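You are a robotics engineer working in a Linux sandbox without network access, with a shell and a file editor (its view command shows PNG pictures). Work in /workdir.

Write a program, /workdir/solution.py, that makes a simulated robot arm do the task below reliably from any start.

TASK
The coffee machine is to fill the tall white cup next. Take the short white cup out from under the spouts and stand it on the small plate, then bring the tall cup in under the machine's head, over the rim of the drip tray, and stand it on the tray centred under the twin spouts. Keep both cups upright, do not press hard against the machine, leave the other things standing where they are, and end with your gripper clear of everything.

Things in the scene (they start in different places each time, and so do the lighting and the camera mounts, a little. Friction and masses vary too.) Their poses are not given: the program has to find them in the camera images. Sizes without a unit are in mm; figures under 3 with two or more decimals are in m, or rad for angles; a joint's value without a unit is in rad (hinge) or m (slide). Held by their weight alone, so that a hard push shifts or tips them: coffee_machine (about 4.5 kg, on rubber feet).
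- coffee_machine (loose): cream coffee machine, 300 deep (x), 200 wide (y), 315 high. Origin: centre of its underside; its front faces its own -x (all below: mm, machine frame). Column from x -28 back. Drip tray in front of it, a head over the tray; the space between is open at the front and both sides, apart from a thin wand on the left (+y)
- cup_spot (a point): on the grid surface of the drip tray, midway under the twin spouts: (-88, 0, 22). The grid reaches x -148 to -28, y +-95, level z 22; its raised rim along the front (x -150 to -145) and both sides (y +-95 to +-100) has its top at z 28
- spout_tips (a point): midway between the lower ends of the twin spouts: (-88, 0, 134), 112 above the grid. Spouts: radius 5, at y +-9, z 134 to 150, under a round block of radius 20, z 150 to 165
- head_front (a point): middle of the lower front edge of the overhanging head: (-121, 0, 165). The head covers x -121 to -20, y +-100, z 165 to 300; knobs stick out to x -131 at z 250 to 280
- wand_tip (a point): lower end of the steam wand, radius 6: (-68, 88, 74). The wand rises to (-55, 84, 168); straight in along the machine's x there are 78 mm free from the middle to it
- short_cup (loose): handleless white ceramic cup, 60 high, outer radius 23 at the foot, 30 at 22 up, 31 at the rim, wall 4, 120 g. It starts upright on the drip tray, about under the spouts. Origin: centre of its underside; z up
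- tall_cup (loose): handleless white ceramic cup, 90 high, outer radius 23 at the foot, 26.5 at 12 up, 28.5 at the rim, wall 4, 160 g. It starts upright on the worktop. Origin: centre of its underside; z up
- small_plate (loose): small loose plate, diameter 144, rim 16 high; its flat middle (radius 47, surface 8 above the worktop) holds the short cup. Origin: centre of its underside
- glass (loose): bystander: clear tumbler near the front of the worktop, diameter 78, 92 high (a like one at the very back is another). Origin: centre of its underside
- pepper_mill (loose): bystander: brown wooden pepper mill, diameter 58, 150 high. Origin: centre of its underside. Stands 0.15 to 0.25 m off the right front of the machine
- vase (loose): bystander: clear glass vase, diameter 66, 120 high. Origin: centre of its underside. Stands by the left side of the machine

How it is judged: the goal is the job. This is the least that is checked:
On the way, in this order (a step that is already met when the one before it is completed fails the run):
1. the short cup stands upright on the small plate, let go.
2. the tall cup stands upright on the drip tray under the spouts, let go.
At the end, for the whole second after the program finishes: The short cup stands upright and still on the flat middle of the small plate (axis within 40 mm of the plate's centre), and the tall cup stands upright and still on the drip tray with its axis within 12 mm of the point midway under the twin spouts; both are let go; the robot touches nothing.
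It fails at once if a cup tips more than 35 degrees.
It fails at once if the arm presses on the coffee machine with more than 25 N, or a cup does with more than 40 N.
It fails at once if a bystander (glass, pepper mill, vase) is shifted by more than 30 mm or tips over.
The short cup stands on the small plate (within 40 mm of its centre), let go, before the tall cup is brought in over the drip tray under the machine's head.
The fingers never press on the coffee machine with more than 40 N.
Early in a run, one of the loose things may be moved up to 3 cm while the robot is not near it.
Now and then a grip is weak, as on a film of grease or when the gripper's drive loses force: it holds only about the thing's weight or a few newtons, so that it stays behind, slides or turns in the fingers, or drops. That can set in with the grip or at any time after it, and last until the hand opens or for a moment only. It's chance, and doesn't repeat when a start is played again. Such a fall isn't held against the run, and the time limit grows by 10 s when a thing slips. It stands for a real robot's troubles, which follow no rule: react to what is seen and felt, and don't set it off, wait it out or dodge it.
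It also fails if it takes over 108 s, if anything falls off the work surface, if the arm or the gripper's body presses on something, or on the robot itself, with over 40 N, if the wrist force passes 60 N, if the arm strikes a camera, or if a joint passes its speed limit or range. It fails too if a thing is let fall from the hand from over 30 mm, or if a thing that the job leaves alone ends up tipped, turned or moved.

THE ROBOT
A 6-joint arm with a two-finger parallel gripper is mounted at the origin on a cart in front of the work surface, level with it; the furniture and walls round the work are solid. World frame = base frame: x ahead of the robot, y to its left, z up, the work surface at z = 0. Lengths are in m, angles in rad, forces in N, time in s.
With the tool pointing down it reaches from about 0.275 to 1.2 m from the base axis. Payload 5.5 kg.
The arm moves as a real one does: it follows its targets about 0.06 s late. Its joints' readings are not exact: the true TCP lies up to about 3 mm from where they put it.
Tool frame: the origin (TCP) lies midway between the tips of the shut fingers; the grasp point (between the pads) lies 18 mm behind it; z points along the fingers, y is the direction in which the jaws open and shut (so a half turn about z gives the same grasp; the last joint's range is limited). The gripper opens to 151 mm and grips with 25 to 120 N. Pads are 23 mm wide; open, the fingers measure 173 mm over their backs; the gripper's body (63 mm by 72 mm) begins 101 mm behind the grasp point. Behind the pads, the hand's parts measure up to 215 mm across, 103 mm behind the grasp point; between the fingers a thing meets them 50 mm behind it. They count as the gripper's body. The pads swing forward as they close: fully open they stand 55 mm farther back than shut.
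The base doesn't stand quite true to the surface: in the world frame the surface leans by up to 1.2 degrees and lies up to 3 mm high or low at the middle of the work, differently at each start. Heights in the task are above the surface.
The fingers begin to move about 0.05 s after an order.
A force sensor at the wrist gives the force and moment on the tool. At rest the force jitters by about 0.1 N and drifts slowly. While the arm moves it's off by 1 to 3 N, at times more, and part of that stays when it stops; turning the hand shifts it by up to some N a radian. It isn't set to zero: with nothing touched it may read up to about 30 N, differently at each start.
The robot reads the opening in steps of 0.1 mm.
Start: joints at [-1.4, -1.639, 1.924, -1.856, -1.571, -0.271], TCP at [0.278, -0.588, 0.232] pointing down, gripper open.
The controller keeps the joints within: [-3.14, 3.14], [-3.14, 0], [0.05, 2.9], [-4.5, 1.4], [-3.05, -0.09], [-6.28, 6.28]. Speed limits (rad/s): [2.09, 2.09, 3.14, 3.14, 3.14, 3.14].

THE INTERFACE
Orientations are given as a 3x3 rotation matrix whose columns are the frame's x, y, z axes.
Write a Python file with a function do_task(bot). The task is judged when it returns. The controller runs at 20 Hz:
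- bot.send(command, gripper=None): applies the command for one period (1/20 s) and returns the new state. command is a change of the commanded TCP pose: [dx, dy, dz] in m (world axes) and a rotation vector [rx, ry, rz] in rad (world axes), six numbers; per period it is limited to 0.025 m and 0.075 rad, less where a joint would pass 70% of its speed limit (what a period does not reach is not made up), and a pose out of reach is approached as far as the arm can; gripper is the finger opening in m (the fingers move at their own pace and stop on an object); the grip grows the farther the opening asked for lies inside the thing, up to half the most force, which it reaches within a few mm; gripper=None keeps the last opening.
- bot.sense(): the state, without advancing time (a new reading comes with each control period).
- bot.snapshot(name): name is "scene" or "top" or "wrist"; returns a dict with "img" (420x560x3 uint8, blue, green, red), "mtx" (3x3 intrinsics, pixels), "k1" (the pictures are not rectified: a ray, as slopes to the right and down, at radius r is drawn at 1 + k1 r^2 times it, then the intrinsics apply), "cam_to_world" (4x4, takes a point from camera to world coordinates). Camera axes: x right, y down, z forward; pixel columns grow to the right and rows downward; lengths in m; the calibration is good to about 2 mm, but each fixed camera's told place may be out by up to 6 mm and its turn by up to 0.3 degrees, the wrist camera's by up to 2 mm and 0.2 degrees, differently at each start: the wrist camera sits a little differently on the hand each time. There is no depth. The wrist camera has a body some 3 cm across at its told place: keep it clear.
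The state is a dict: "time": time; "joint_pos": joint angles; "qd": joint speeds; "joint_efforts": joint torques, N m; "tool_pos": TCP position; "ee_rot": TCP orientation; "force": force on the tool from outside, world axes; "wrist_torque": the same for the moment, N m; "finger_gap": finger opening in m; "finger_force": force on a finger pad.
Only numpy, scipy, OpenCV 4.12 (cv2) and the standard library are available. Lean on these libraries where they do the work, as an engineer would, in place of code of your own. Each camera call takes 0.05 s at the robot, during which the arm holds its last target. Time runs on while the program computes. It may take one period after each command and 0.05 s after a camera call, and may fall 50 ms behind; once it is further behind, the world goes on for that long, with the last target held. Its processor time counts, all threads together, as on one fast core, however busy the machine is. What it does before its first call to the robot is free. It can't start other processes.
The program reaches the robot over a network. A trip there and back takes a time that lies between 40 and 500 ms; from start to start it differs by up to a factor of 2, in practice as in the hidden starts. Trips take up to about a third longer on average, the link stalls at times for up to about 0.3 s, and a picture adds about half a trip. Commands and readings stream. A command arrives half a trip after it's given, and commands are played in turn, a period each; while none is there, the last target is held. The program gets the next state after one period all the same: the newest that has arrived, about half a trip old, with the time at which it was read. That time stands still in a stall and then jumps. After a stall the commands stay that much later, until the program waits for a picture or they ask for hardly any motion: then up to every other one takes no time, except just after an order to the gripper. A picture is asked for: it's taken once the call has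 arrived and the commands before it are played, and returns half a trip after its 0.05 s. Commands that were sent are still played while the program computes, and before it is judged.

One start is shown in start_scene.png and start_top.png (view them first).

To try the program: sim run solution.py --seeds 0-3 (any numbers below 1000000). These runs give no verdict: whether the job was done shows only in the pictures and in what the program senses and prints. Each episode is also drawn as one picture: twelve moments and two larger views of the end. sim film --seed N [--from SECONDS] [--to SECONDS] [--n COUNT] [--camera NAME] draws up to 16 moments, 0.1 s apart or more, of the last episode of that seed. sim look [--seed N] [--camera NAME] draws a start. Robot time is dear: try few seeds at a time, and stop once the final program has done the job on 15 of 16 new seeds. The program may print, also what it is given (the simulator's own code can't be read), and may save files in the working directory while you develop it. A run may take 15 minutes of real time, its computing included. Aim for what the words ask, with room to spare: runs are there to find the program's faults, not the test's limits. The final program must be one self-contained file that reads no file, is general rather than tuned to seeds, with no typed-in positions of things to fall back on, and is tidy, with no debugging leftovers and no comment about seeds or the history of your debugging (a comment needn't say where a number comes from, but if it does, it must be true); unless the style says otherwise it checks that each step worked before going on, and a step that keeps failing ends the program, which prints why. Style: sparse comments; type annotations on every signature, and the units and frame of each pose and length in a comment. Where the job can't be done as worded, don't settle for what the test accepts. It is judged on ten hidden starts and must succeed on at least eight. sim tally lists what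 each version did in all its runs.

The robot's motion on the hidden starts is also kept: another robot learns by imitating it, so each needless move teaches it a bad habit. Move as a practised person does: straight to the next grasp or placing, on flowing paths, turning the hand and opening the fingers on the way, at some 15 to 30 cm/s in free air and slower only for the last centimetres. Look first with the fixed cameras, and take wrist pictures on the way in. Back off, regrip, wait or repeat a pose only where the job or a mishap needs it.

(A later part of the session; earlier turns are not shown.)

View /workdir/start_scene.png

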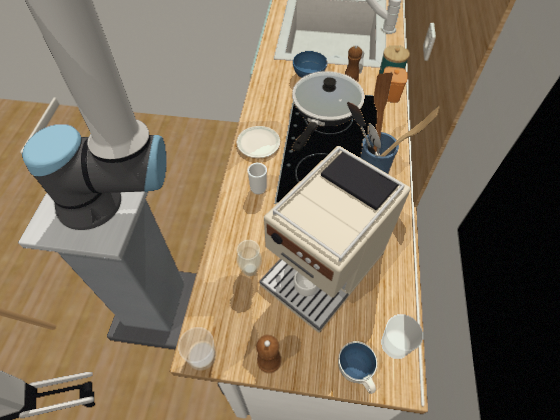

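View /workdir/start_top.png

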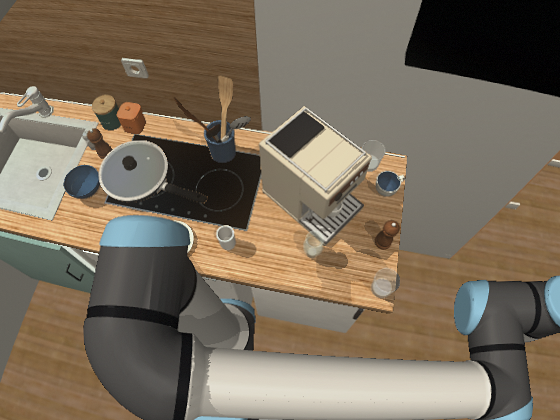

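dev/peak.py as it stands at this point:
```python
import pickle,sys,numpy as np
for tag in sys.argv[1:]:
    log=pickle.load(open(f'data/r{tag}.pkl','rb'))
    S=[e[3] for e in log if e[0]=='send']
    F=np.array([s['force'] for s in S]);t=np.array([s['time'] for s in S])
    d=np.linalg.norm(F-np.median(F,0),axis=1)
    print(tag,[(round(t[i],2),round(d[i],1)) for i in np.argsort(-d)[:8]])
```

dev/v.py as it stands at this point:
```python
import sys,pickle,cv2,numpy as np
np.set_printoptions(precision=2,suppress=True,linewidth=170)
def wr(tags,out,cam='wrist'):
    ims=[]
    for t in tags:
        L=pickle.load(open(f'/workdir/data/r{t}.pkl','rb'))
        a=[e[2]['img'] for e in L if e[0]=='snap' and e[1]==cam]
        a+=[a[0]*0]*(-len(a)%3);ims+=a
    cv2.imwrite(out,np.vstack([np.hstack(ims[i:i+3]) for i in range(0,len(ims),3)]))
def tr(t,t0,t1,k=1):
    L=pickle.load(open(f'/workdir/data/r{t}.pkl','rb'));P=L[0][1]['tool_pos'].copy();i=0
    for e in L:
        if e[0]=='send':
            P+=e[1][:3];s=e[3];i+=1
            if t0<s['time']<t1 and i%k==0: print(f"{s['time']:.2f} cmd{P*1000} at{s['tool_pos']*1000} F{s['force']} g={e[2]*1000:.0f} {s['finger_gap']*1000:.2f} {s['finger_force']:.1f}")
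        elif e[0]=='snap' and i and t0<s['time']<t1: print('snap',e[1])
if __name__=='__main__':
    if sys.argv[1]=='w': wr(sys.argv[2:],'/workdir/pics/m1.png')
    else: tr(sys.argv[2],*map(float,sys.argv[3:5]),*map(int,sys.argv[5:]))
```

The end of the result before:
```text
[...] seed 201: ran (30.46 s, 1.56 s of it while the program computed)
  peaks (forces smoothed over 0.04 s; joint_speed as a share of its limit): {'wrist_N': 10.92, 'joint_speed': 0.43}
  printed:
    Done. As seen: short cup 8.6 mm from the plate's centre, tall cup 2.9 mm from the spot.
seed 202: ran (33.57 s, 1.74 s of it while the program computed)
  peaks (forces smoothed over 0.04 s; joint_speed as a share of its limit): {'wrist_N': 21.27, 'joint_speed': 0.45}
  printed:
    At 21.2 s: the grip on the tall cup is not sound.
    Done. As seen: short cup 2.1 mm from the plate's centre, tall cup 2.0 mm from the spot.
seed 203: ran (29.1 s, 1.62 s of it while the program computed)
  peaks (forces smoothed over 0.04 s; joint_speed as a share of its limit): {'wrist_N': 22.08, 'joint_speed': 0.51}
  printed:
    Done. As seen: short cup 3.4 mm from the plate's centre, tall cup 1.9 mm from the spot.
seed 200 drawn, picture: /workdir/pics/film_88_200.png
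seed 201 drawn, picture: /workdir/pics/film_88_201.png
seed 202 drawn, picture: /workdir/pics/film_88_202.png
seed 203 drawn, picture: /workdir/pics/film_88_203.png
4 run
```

```bash
cd /workdir && cat solution.py dev/rec.py > dev/cur.py; sim run dev/cur.py --seeds 200 | tee /tmp/o; tag=$(grep -o 'log [0-9a-f]*' /tmp/o | cut -c5-); python3 dev/peak.py $tag
```

View /workdir/pics/film_88_201.png

```text
seed 200: ran (31.15 s, 1.39 s of it while the program computed)
  peaks (forces smoothed over 0.04 s; joint_speed as a share of its limit): {'wrist_N': 19.56, 'joint_speed': 0.41}
  printed:
    log a58365
      loc machine q=0.43 [ 2.4 -5.4  3.5];  loc machine q=0.56 [1.  3.9 0.3];  loc short cup q=0.55 [-6.5  1.5 -0.6];  loc plate q=0.66 [  9.4 -27.3   0.3];  held q=0.65 [ 1.9  1.8 -1.5] tilt 0.9;  touch -0.7 hand [60. 27.]
      loc short cup q=0.66 [-0.7 -1.4 -0.6];  loc tall cup q=0.73 [-0.8 -0.3 -0.5];  held q=0.67 [0.6 0.1 0.6] tilt 1.0;  touch -1.0 hand [37. 26.]
      loc tall cup q=0.56 [-1.1 -2.5 -0.4];  loc tall cup q=0.53 [-0.  -0.1 -0.2];Done. As seen: short cup 1.9 mm from the plate's centre, tall cup 2.9 mm from the spot.
seed 200 drawn, picture: /workdir/pics/film_89_200.png
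1 run
a58365 [(np.float64(14.3), np.float64(22.6)), (np.float64(14.35), np.float64(11.8)), (np.float64(14.22), np.float64(10.7)), (np.float64(27.37), np.float64(10.4)), (np.float64(27.41), np.float64(8.4)), (np.float64(19.27), np.float64(8.4)), (np.float64(2.36), np.float64(8.0)), (np.float64(14.18), np.float64(6.9))]
```

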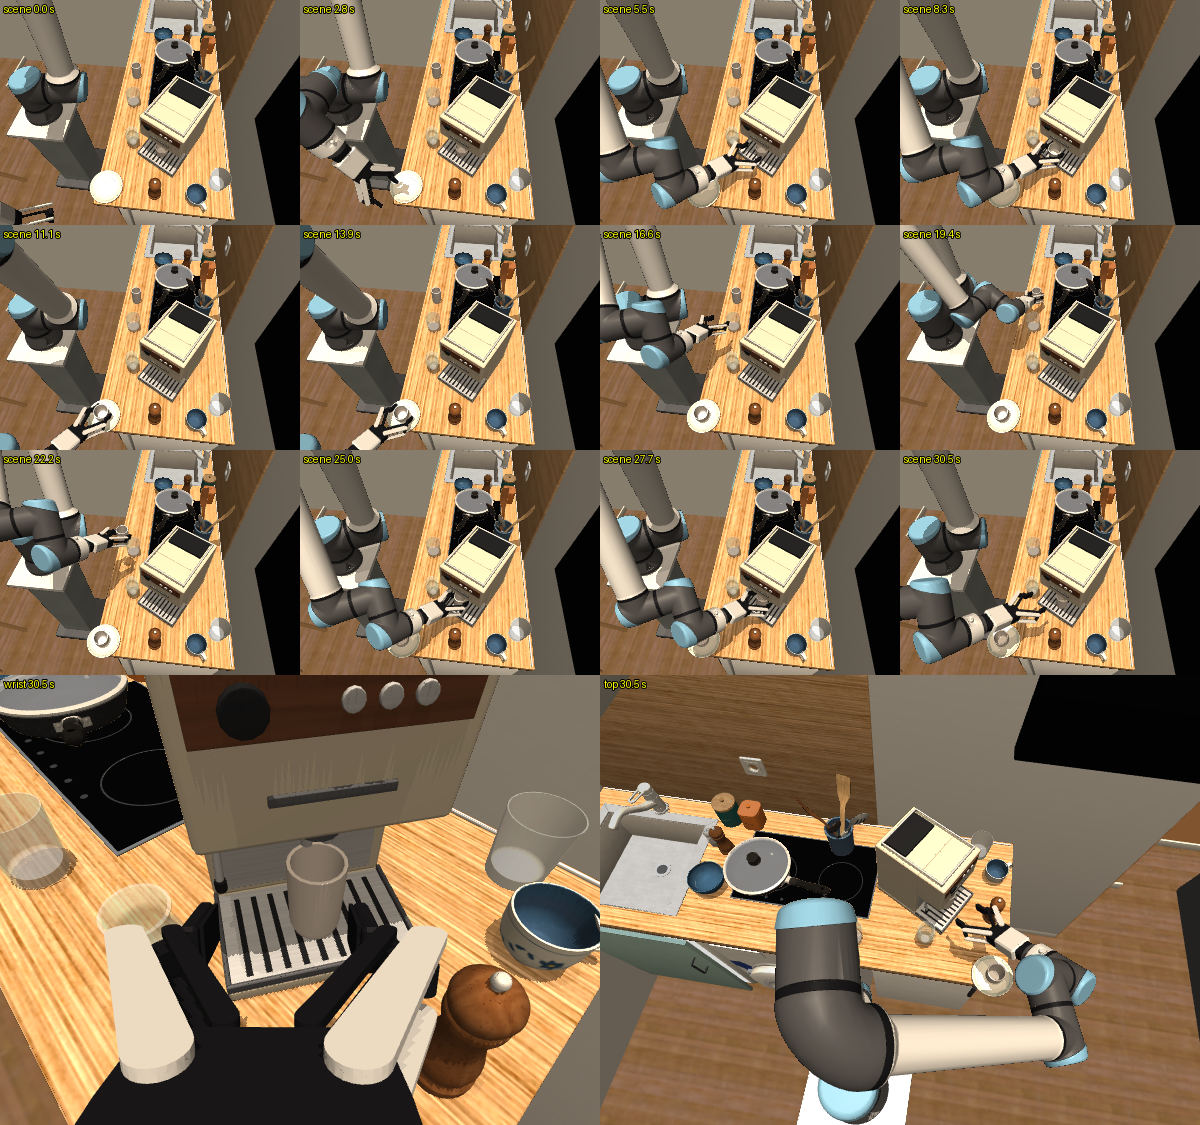

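```bash
cd /workdir && python3 dev/v.py t a58365 13.8 14.6; python3 dev/v.py t a58365 26.9 27.6
```

```text
13.84 cmd[483.41 122.88  34.25] at[483.36 122.92  35.11] F[ 6.12 17.87 14.61] g=50 59.04 63.5
13.89 cmd[483.41 122.88  34.21] at[483.37 122.91  34.98] F[ 6.24 18.24 14.62] g=50 59.04 63.5
13.95 cmd[483.41 122.88  34.08] at[483.37 122.91  34.69] F[ 6.14 17.85 14.66] g=50 59.04 63.5
13.99 cmd[483.41 122.88  33.79] at[483.37 122.91  34.52] F[ 6.35 17.98 14.91] g=50 59.04 63.5
14.03 cmd[483.41 122.88  33.62] at[483.39 122.9   34.37] F[ 5.41 17.49 18.05] g=50 59.04 63.7
14.08 cmd[483.41 122.88  34.27] at[483.45 122.89  34.33] F[ 4.73 17.46 19.89] g=50 59.04 63.8
14.15 cmd[483.41 122.88  34.27] at[483.48 122.88  34.31] F[ 4.83 17.53 20.79] g=80 59.04 63.8
14.18 cmd[483.41 122.88  34.27] at[483.49 122.87  34.29] F[ 4.26 17.74 21.74] g=80 59.04 63.9
14.22 cmd[483.41 122.88  34.27] at[483.53 122.85  34.23] F[ 3.31 17.28 25.46] g=80 59.04 64.1
14.30 cmd[483.41 122.88  34.27] at[483.71 122.81  34.09] F[ 0.3  17.38 36.97] g=80 59.04 64.7
14.35 cmd[483.41 122.88  34.27] at[483.73 122.84  34.22] F[ 4.05 18.38 26.69] g=80 59.04 64.1
14.40 cmd[483.41 122.88  34.27] at[483.59 122.82  34.36] F[ 5.82 17.65 14.97] g=80 59.74 43.7
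14.45 cmd[483.41 122.88  34.27] at[483.44 122.85  34.29] F[ 5.98 17.94 16.  ] g=80 66.70 0.0
14.49 cmd[483.41 122.88  34.27] at[483.44 122.85  34.28] F[ 5.9  17.99 15.91] g=80 73.31 0.0
snap wrist
26.92 cmd[ 695.73 -164.96   71.11] at[ 695.67 -164.9    71.91] F[ 6.73 17.4  14.65] g=45 52.90 62.3
26.93 cmd[ 695.73 -164.96   71.01] at[ 695.66 -164.9    71.89] F[ 6.95 17.37 14.59] g=45 52.90 62.3
27.01 cmd[ 695.73 -164.96   70.99] at[ 695.66 -164.9    71.51] F[ 7.14 17.55 14.52] g=45 52.90 62.3
27.07 cmd[ 695.73 -164.96   70.61] at[ 695.69 -164.91   71.34] F[ 6.28 17.5  16.97] g=45 52.90 62.4
27.08 cmd[ 695.73 -164.96   70.44] at[ 695.72 -164.93   71.31] F[ 6.47 17.46 17.84] g=45 52.90 62.4
27.16 cmd[ 695.73 -164.96   71.21] at[ 695.81 -164.99   71.27] F[ 5.83 18.19 19.12] g=45 52.90 62.5
27.21 cmd[ 695.73 -164.96   71.21] at[ 695.83 -165.     71.26] F[ 5.88 17.63 19.33] g=76 52.90 62.5
27.24 cmd[ 695.73 -164.96   71.21] at[ 695.84 -165.     71.24] F[ 5.59 17.89 20.21] g=76 52.90 62.5
27.31 cmd[ 695.73 -164.96   71.21] at[ 695.87 -165.03   71.2 ] F[ 5.41 18.04 21.38] g=76 52.90 62.5
27.37 cmd[ 695.73 -164.96   71.21] at[ 695.99 -165.11   71.09] F[ 4.49 18.07 25.38] g=76 52.90 62.6
27.41 cmd[ 695.73 -164.96   71.21] at[ 696.05 -165.15   71.13] F[ 5.01 17.75 23.48] g=76 52.90 62.6
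27.47 cmd[ 695.73 -164.96   71.21] at[ 695.87 -165.06   71.31] F[ 7.24 17.31 16.43] g=76 52.90 62.3
27.52 cmd[ 695.73 -164.96   71.21] at[ 695.77 -165.01   71.26] F[ 6.81 17.36 16.  ] g=76 59.28 0.0
27.54 cmd[ 695.73 -164.96   71.21] at[ 695.75 -164.98   71.25] F[ 6.82 17.46 15.93] g=76 63.22 0.0
```

```bash
cd /workdir && sim run solution.py --seeds 204-209
```

```text
seed 204: ran (33.98 s, 1.93 s of it while the program computed)
  peaks (forces smoothed over 0.04 s; joint_speed as a share of its limit): {'wrist_N': 9.48, 'joint_speed': 0.48}
  printed:
    At 7.1 s: the cup is slipping.
    Done. As seen: short cup 2.0 mm from the plate's centre, tall cup 2.3 mm from the spot.
seed 205: ran (27.99 s, 2.27 s of it while the program computed)
  peaks (forces smoothed over 0.04 s; joint_speed as a share of its limit): {'wrist_N': 16.0, 'joint_speed': 0.57}
  printed:
    At 19.4 s: the cup is slipping.
    Done. As seen: short cup 3.0 mm from the plate's centre, tall cup 2.7 mm from the spot.
seed 206: ran (32.02 s, 1.63 s of it while the program computed)
  peaks (forces smoothed over 0.04 s; joint_speed as a share of its limit): {'wrist_N': 11.79, 'joint_speed': 0.48}
  printed:
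    At 7.5 s: the grip on the short cup is not sound.
    Done. As seen: short cup 1.5 mm from the plate's centre, tall cup 1.8 mm from the spot.
seed 207: ran (29.54 s, 1.57 s of it while the program computed)
  peaks (forces smoothed over 0.04 s; joint_speed as a share of its limit): {'wrist_N': 8.78, 'joint_speed': 0.55}
  printed:
    Done. As seen: short cup 1.2 mm from the plate's centre, tall cup 0.4 mm from the spot.
seed 208: ran (29.07 s, 1.64 s of it while the program computed)
  peaks (forces smoothed over 0.04 s; joint_speed as a share of its limit): {'wrist_N': 10.8, 'joint_speed': 0.49}
  printed:
    Done. As seen: short cup 1.6 mm from the plate's centre, tall cup 1.9 mm from the spot.
seed 209: ran (29.48 s, 1.67 s of it while the program computed)
  peaks (forces smoothed over 0.04 s; joint_speed as a share of its limit): {'wrist_N': 12.99, 'joint_speed': 0.43}
  printed:
    Done. As seen: short cup 2.1 mm from the plate's centre, tall cup 1.7 mm from the spot.
seed 204 drawn, picture: /workdir/pics/film_95_204.png
seed 205 drawn, picture: /workdir/pics/film_95_205.png
seed 206 drawn, picture: /workdir/pics/film_95_206.png
seed 207 drawn, picture: /workdir/pics/film_95_207.png
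seed 208 drawn, picture: /workdir/pics/film_95_208.png
seed 209 drawn, picture: /workdir/pics/film_95_209.png
6 run
```

```bash
cd /workdir && sim run solution.py --seeds 210-215
```

```text
seed 210: ran (30.71 s, 1.84 s of it while the program computed)
  peaks (forces smoothed over 0.04 s; joint_speed as a share of its limit): {'wrist_N': 23.56, 'joint_speed': 0.38}
  printed:
    At 21.8 s: the cup is slipping.
    Done. As seen: short cup 2.3 mm from the plate's centre, tall cup 1.5 mm from the spot.
seed 211: ran (32.27 s, 2.01 s of it while the program computed)
  peaks (forces smoothed over 0.04 s; joint_speed as a share of its limit): {'wrist_N': 22.84, 'joint_speed': 0.36}
  printed:
    At 8.0 s: the grip on the short cup is not sound.
    At 9.6 s: the grip on the short cup is not sound.
    Done. As seen: short cup 1.9 mm from the plate's centre, tall cup 1.6 mm from the spot.
seed 212: ran (27.45 s, 1.69 s of it while the program computed)
  peaks (forces smoothed over 0.04 s; joint_speed as a share of its limit): {'wrist_N': 20.35, 'joint_speed': 0.45}
  printed:
    Done. As seen: short cup 2.3 mm from the plate's centre, tall cup 2.1 mm from the spot.
seed 213: ran (30.7 s, 2.06 s of it while the program computed)
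  peaks (forces smoothed over 0.04 s; joint_speed as a share of its limit): {'wrist_N': 9.0, 'joint_speed': 0.45}
  printed:
    At 22.7 s: the cup is slipping.
    Done. As seen: short cup 2.2 mm from the plate's centre, tall cup 2.1 mm from the spot.
seed 214: ran (30.58 s, 1.51 s of it while the program computed)
  peaks (forces smoothed over 0.04 s; joint_speed as a share of its limit): {'wrist_N': 7.13, 'joint_speed': 0.44}
  printed:
    At 10.1 s: the cup is slipping.
    Done. As seen: short cup 0.5 mm from the plate's centre, tall cup 3.2 mm from the spot.
seed 215: ran (30.85 s, 1.82 s of it while the program computed)
  peaks (forces smoothed over 0.04 s; joint_speed as a share of its limit): {'wrist_N': 10.23, 'joint_speed': 0.44}
  printed:
    Done. As seen: short cup 1.6 mm from the plate's centre, tall cup 1.3 mm from the spot.
seed 210 drawn, picture: /workdir/pics/film_101_210.png
seed 211 drawn, picture: /workdir/pics/film_101_211.png
seed 212 drawn, picture: /workdir/pics/film_101_212.png
seed 213 drawn, picture: /workdir/pics/film_101_213.png
seed 214 drawn, picture: /workdir/pics/film_101_214.png
seed 215 drawn, picture: /workdir/pics/film_101_215.png
6 run
```

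```bash
cd /workdir && python3 - <<'E'
import cv2,numpy as np
fs=[f'pics/film_88_{s}.png' for s in range(200,204)]+[f'pics/film_95_{s}.png' for s in range(204,210)]+[f'pics/film_101_{s}.png' for s in range(210,216)]
for k in range(2):
    T=[]
    for f in fs[8*k:8*k+8]:
        im=cv2.imread(f); t=cv2.resize(im[675:],(900,338),interpolation=cv2.INTER_AREA)
        cv2.putText(t,f[-7:-4],(380,25),0,.8,(0,255,255),2);T.append(t)
    cv2.imwrite(f'pics/end{k}.png',np.vstack([np.hstack(T[i:i+2]) for i in range(0,8,2)]))
E
sim tally | tail -5; grep -n -i -E 'seed|debug|TODO|open\(.*["'"'"']' solution.py; grep -n 'print(' solution.py
```

View /workdir/pics/end0.png

View /workdir/pics/end1.png

```text
version 12, dev/probe.py: 40 runs, on seeds 100-139; peak wrist force 0 N, highest fall 0 mm, largest shift of a thing to be left alone 2 mm
version 13, dev/cur.py: 6 runs, on seeds 15,100,114,119,121,126; peak wrist force 26 N, highest fall 0 mm, largest shift of a thing to be left alone 1 mm
version 14, dev/cur.py: 2 runs, on seeds 121,126; peak wrist force 20 N, highest fall 0 mm, largest shift of a thing to be left alone 1 mm
version 15, solution.py as it stands: 16 runs, on seeds 200-215; peak wrist force 24 N, highest fall 0 mm, largest shift of a thing to be left alone 1 mm
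version 16, dev/cur.py: 1 runs, on seeds 200; peak wrist force 20 N, highest fall 0 mm, largest shift of a thing to be left alone 1 mm
1114:                print(f"At {job.robot.state['time']:.1f} s: {mishap}.")
1116:            print(f"Giving up after {ATTEMPTS} attempts, for the reason above.")
1119:    print(f"Done. As seen: short cup {short:.1f} mm from the plate's centre, tall cup {tall:.1f} mm from the spot.")
```

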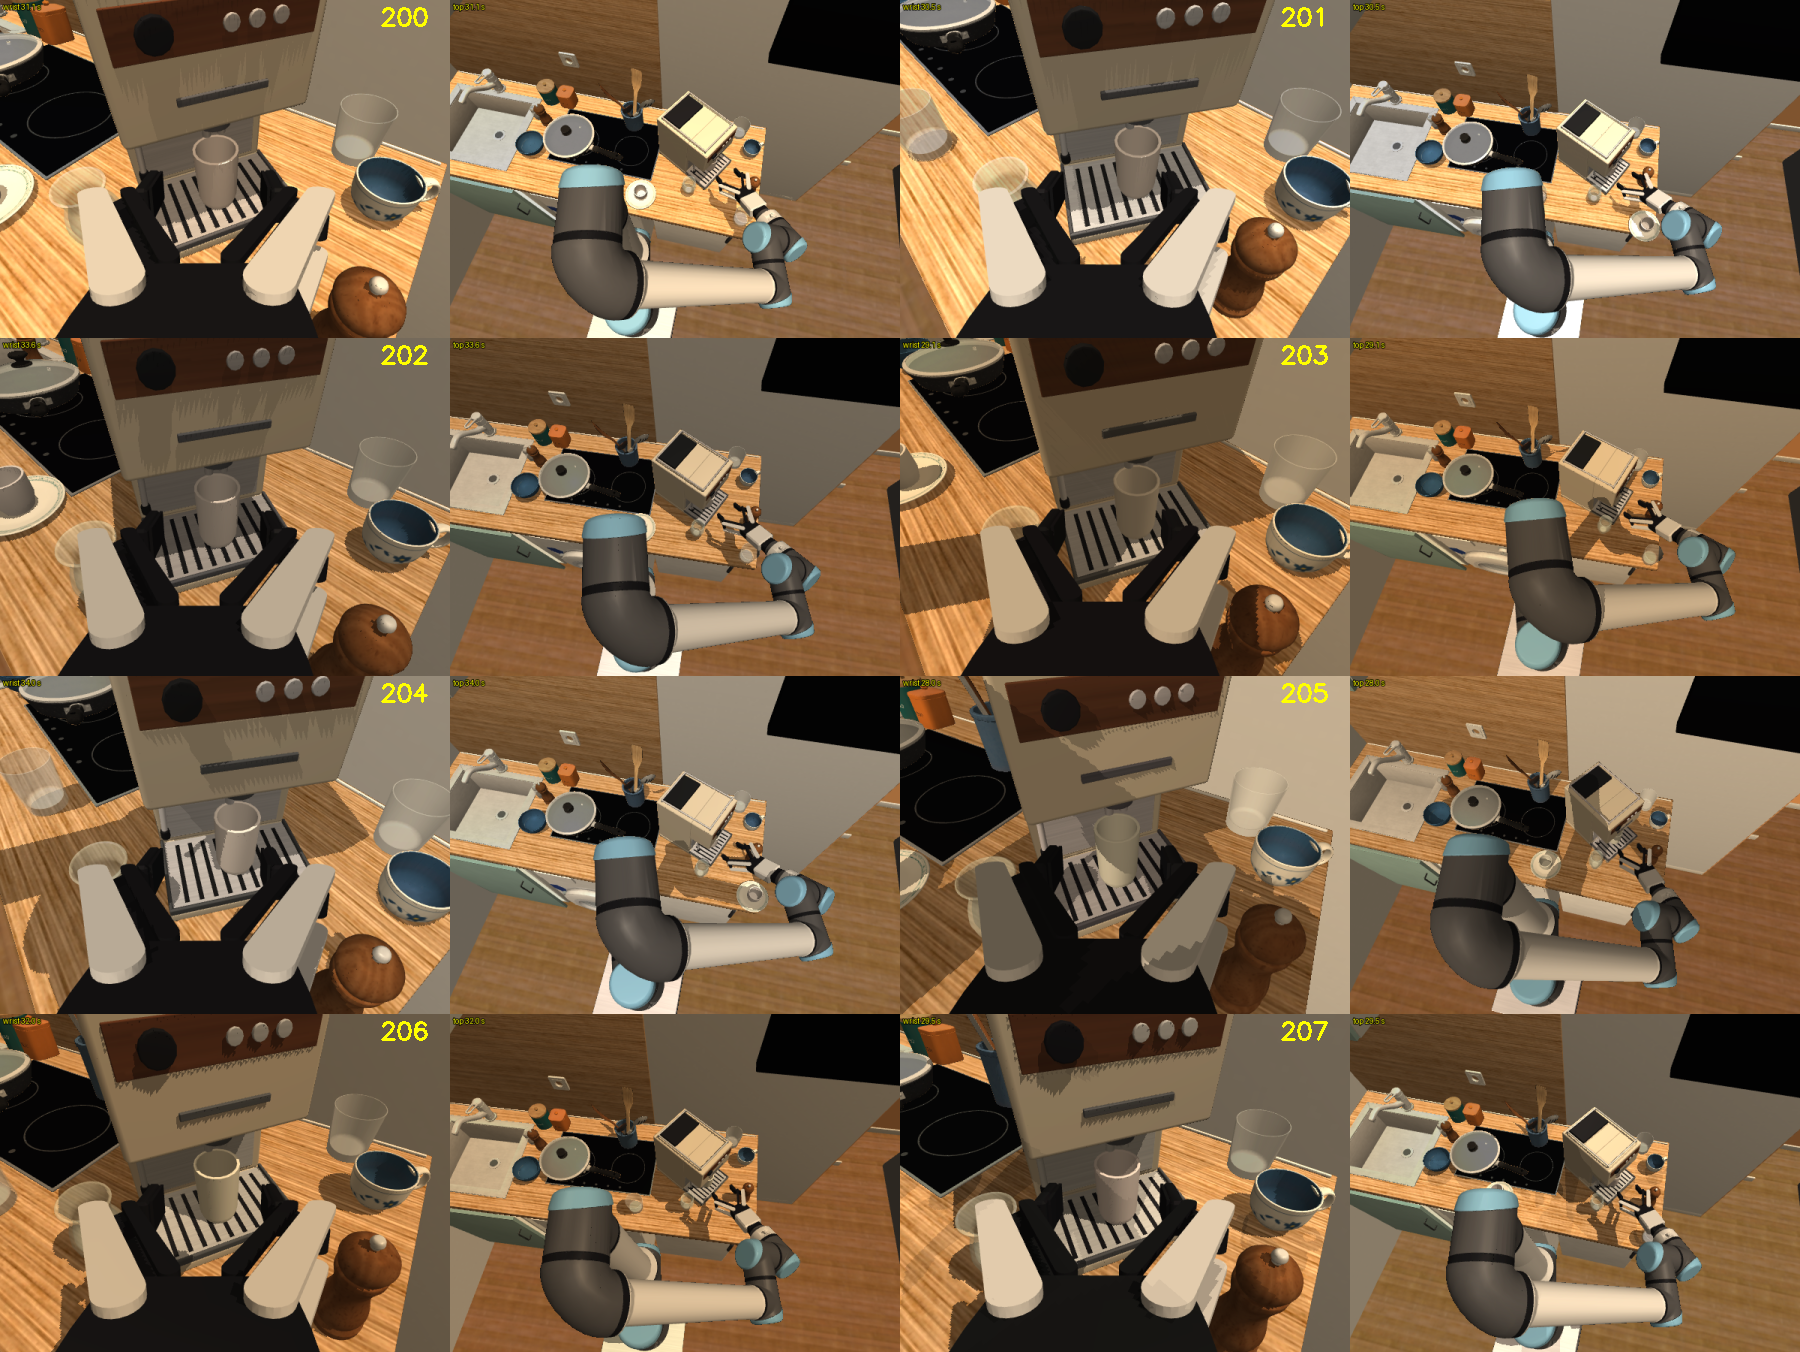

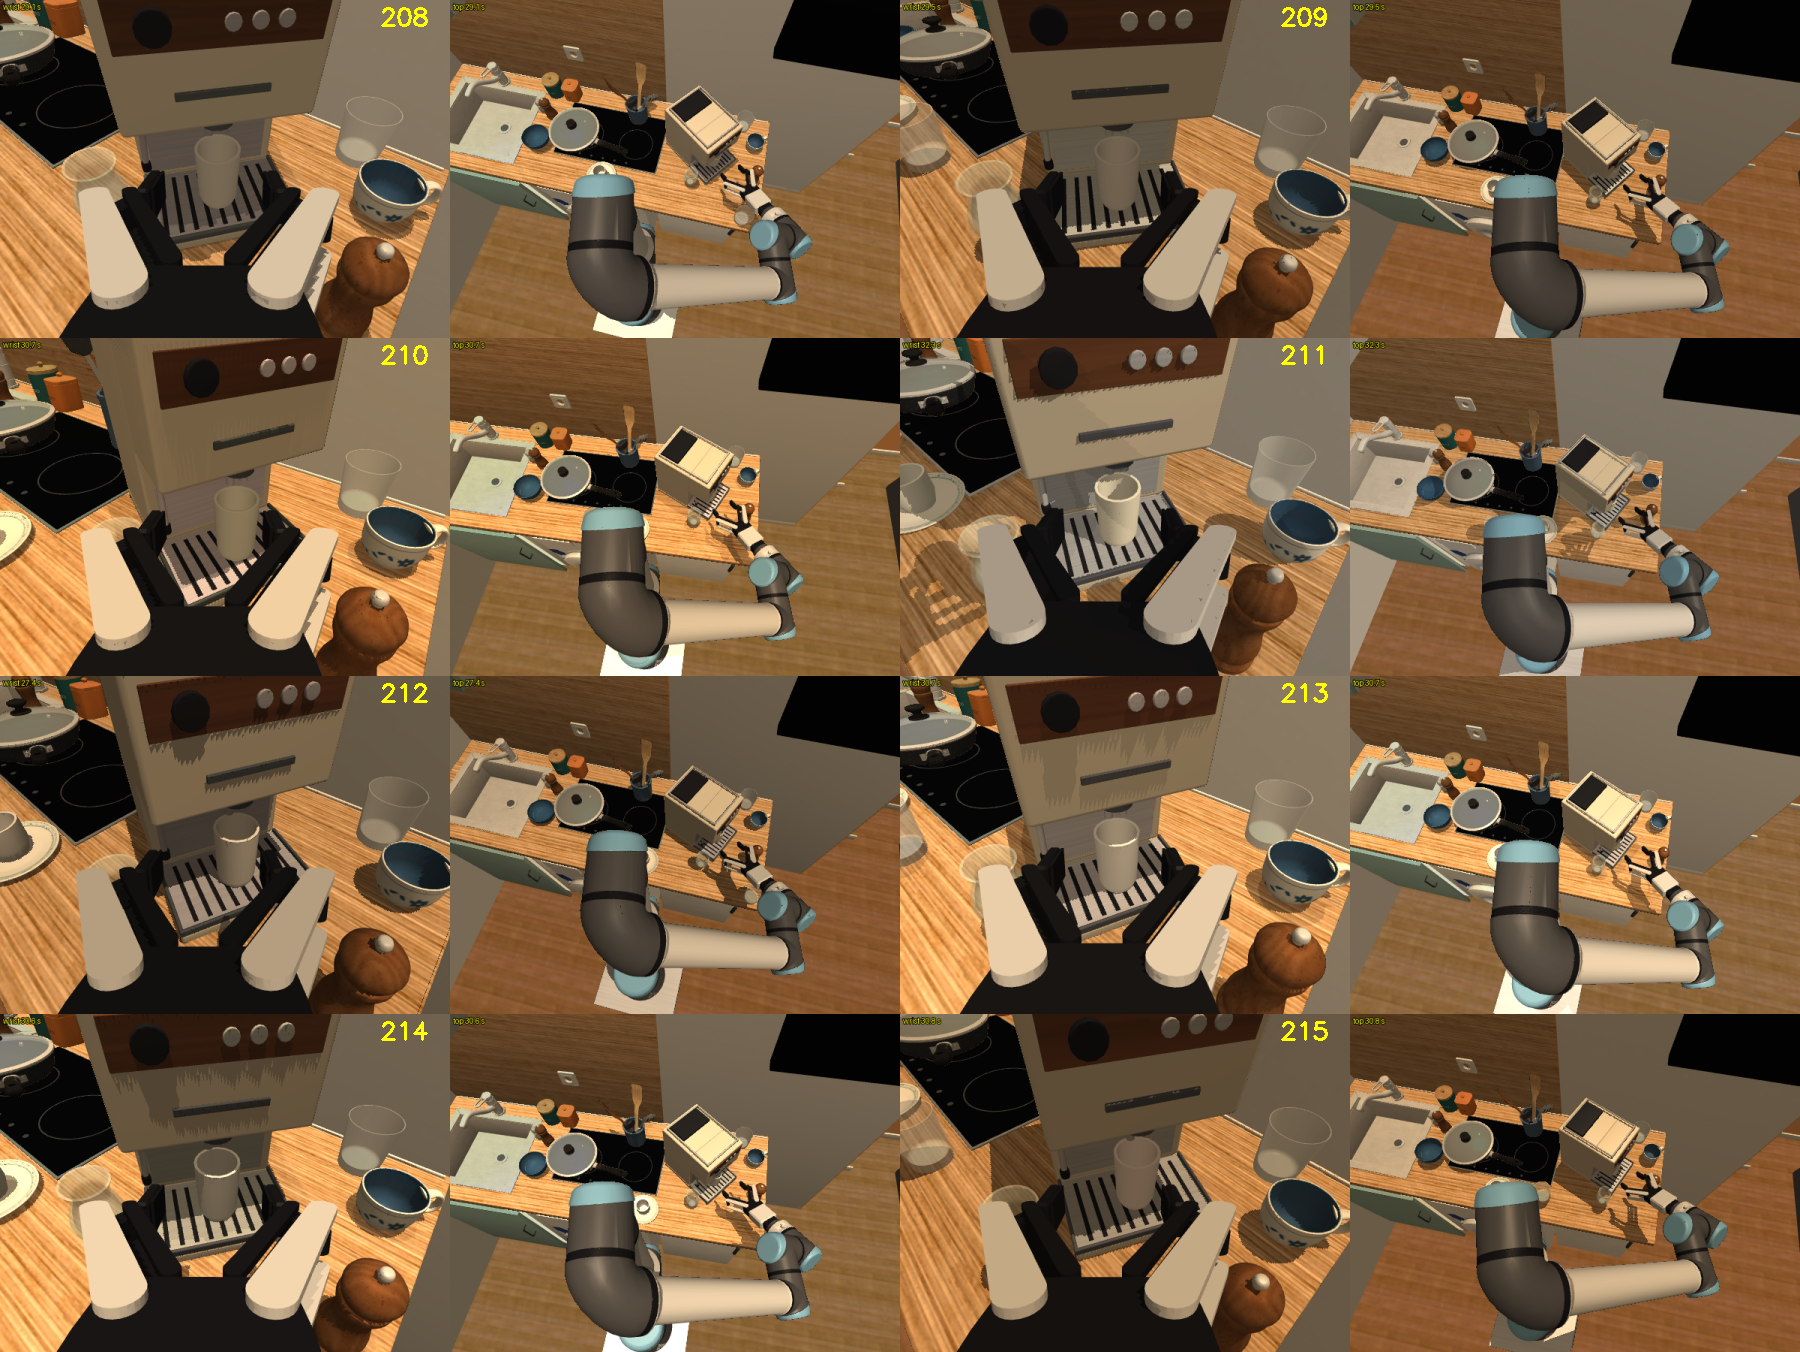

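```bash
cd /workdir && python3 - <<'E'
import cv2,numpy as np
fs=[f'pics/film_88_{s}.png' for s in range(200,204)]+[f'pics/film_95_{s}.png' for s in range(204,210)]+[f'pics/film_101_{s}.png' for s in range(210,216)]
T=[]
for f in fs:
    t=cv2.resize(cv2.imread(f)[480:675,940:1160],None,fx=2,fy=2,interpolation=cv2.INTER_CUBIC)
    cv2.putText(t,f[-7:-4],(5,25),0,.8,(0,255,255),2);T.append(t)
cv2.imwrite('pics/end2.png',np.vstack([np.hstack(T[i:i+4]) for i in range(0,16,4)]))
E
```

View /workdir/pics/end2.png

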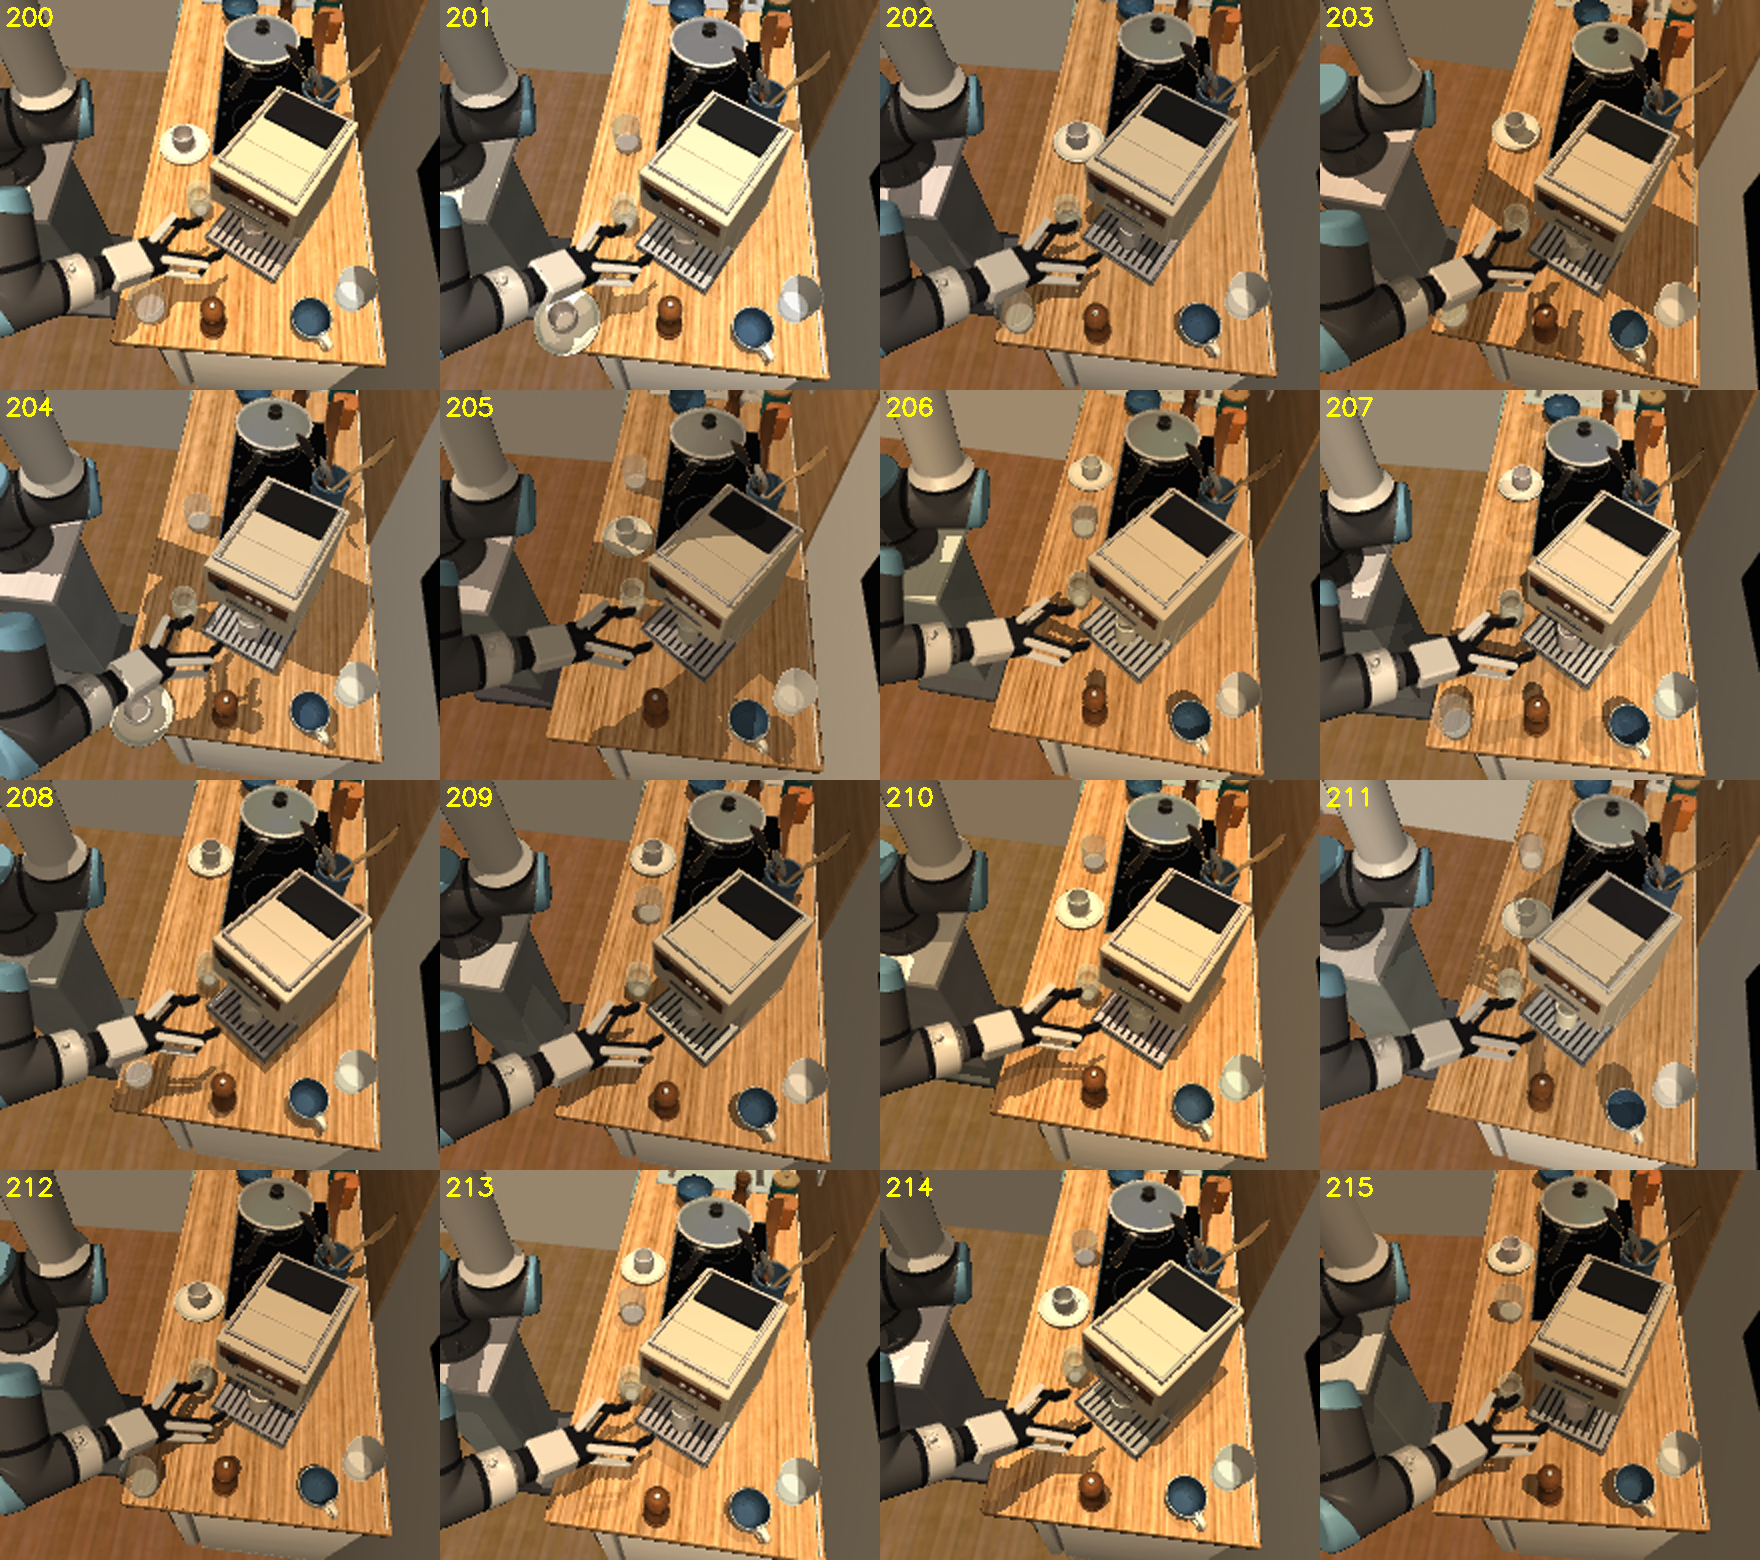

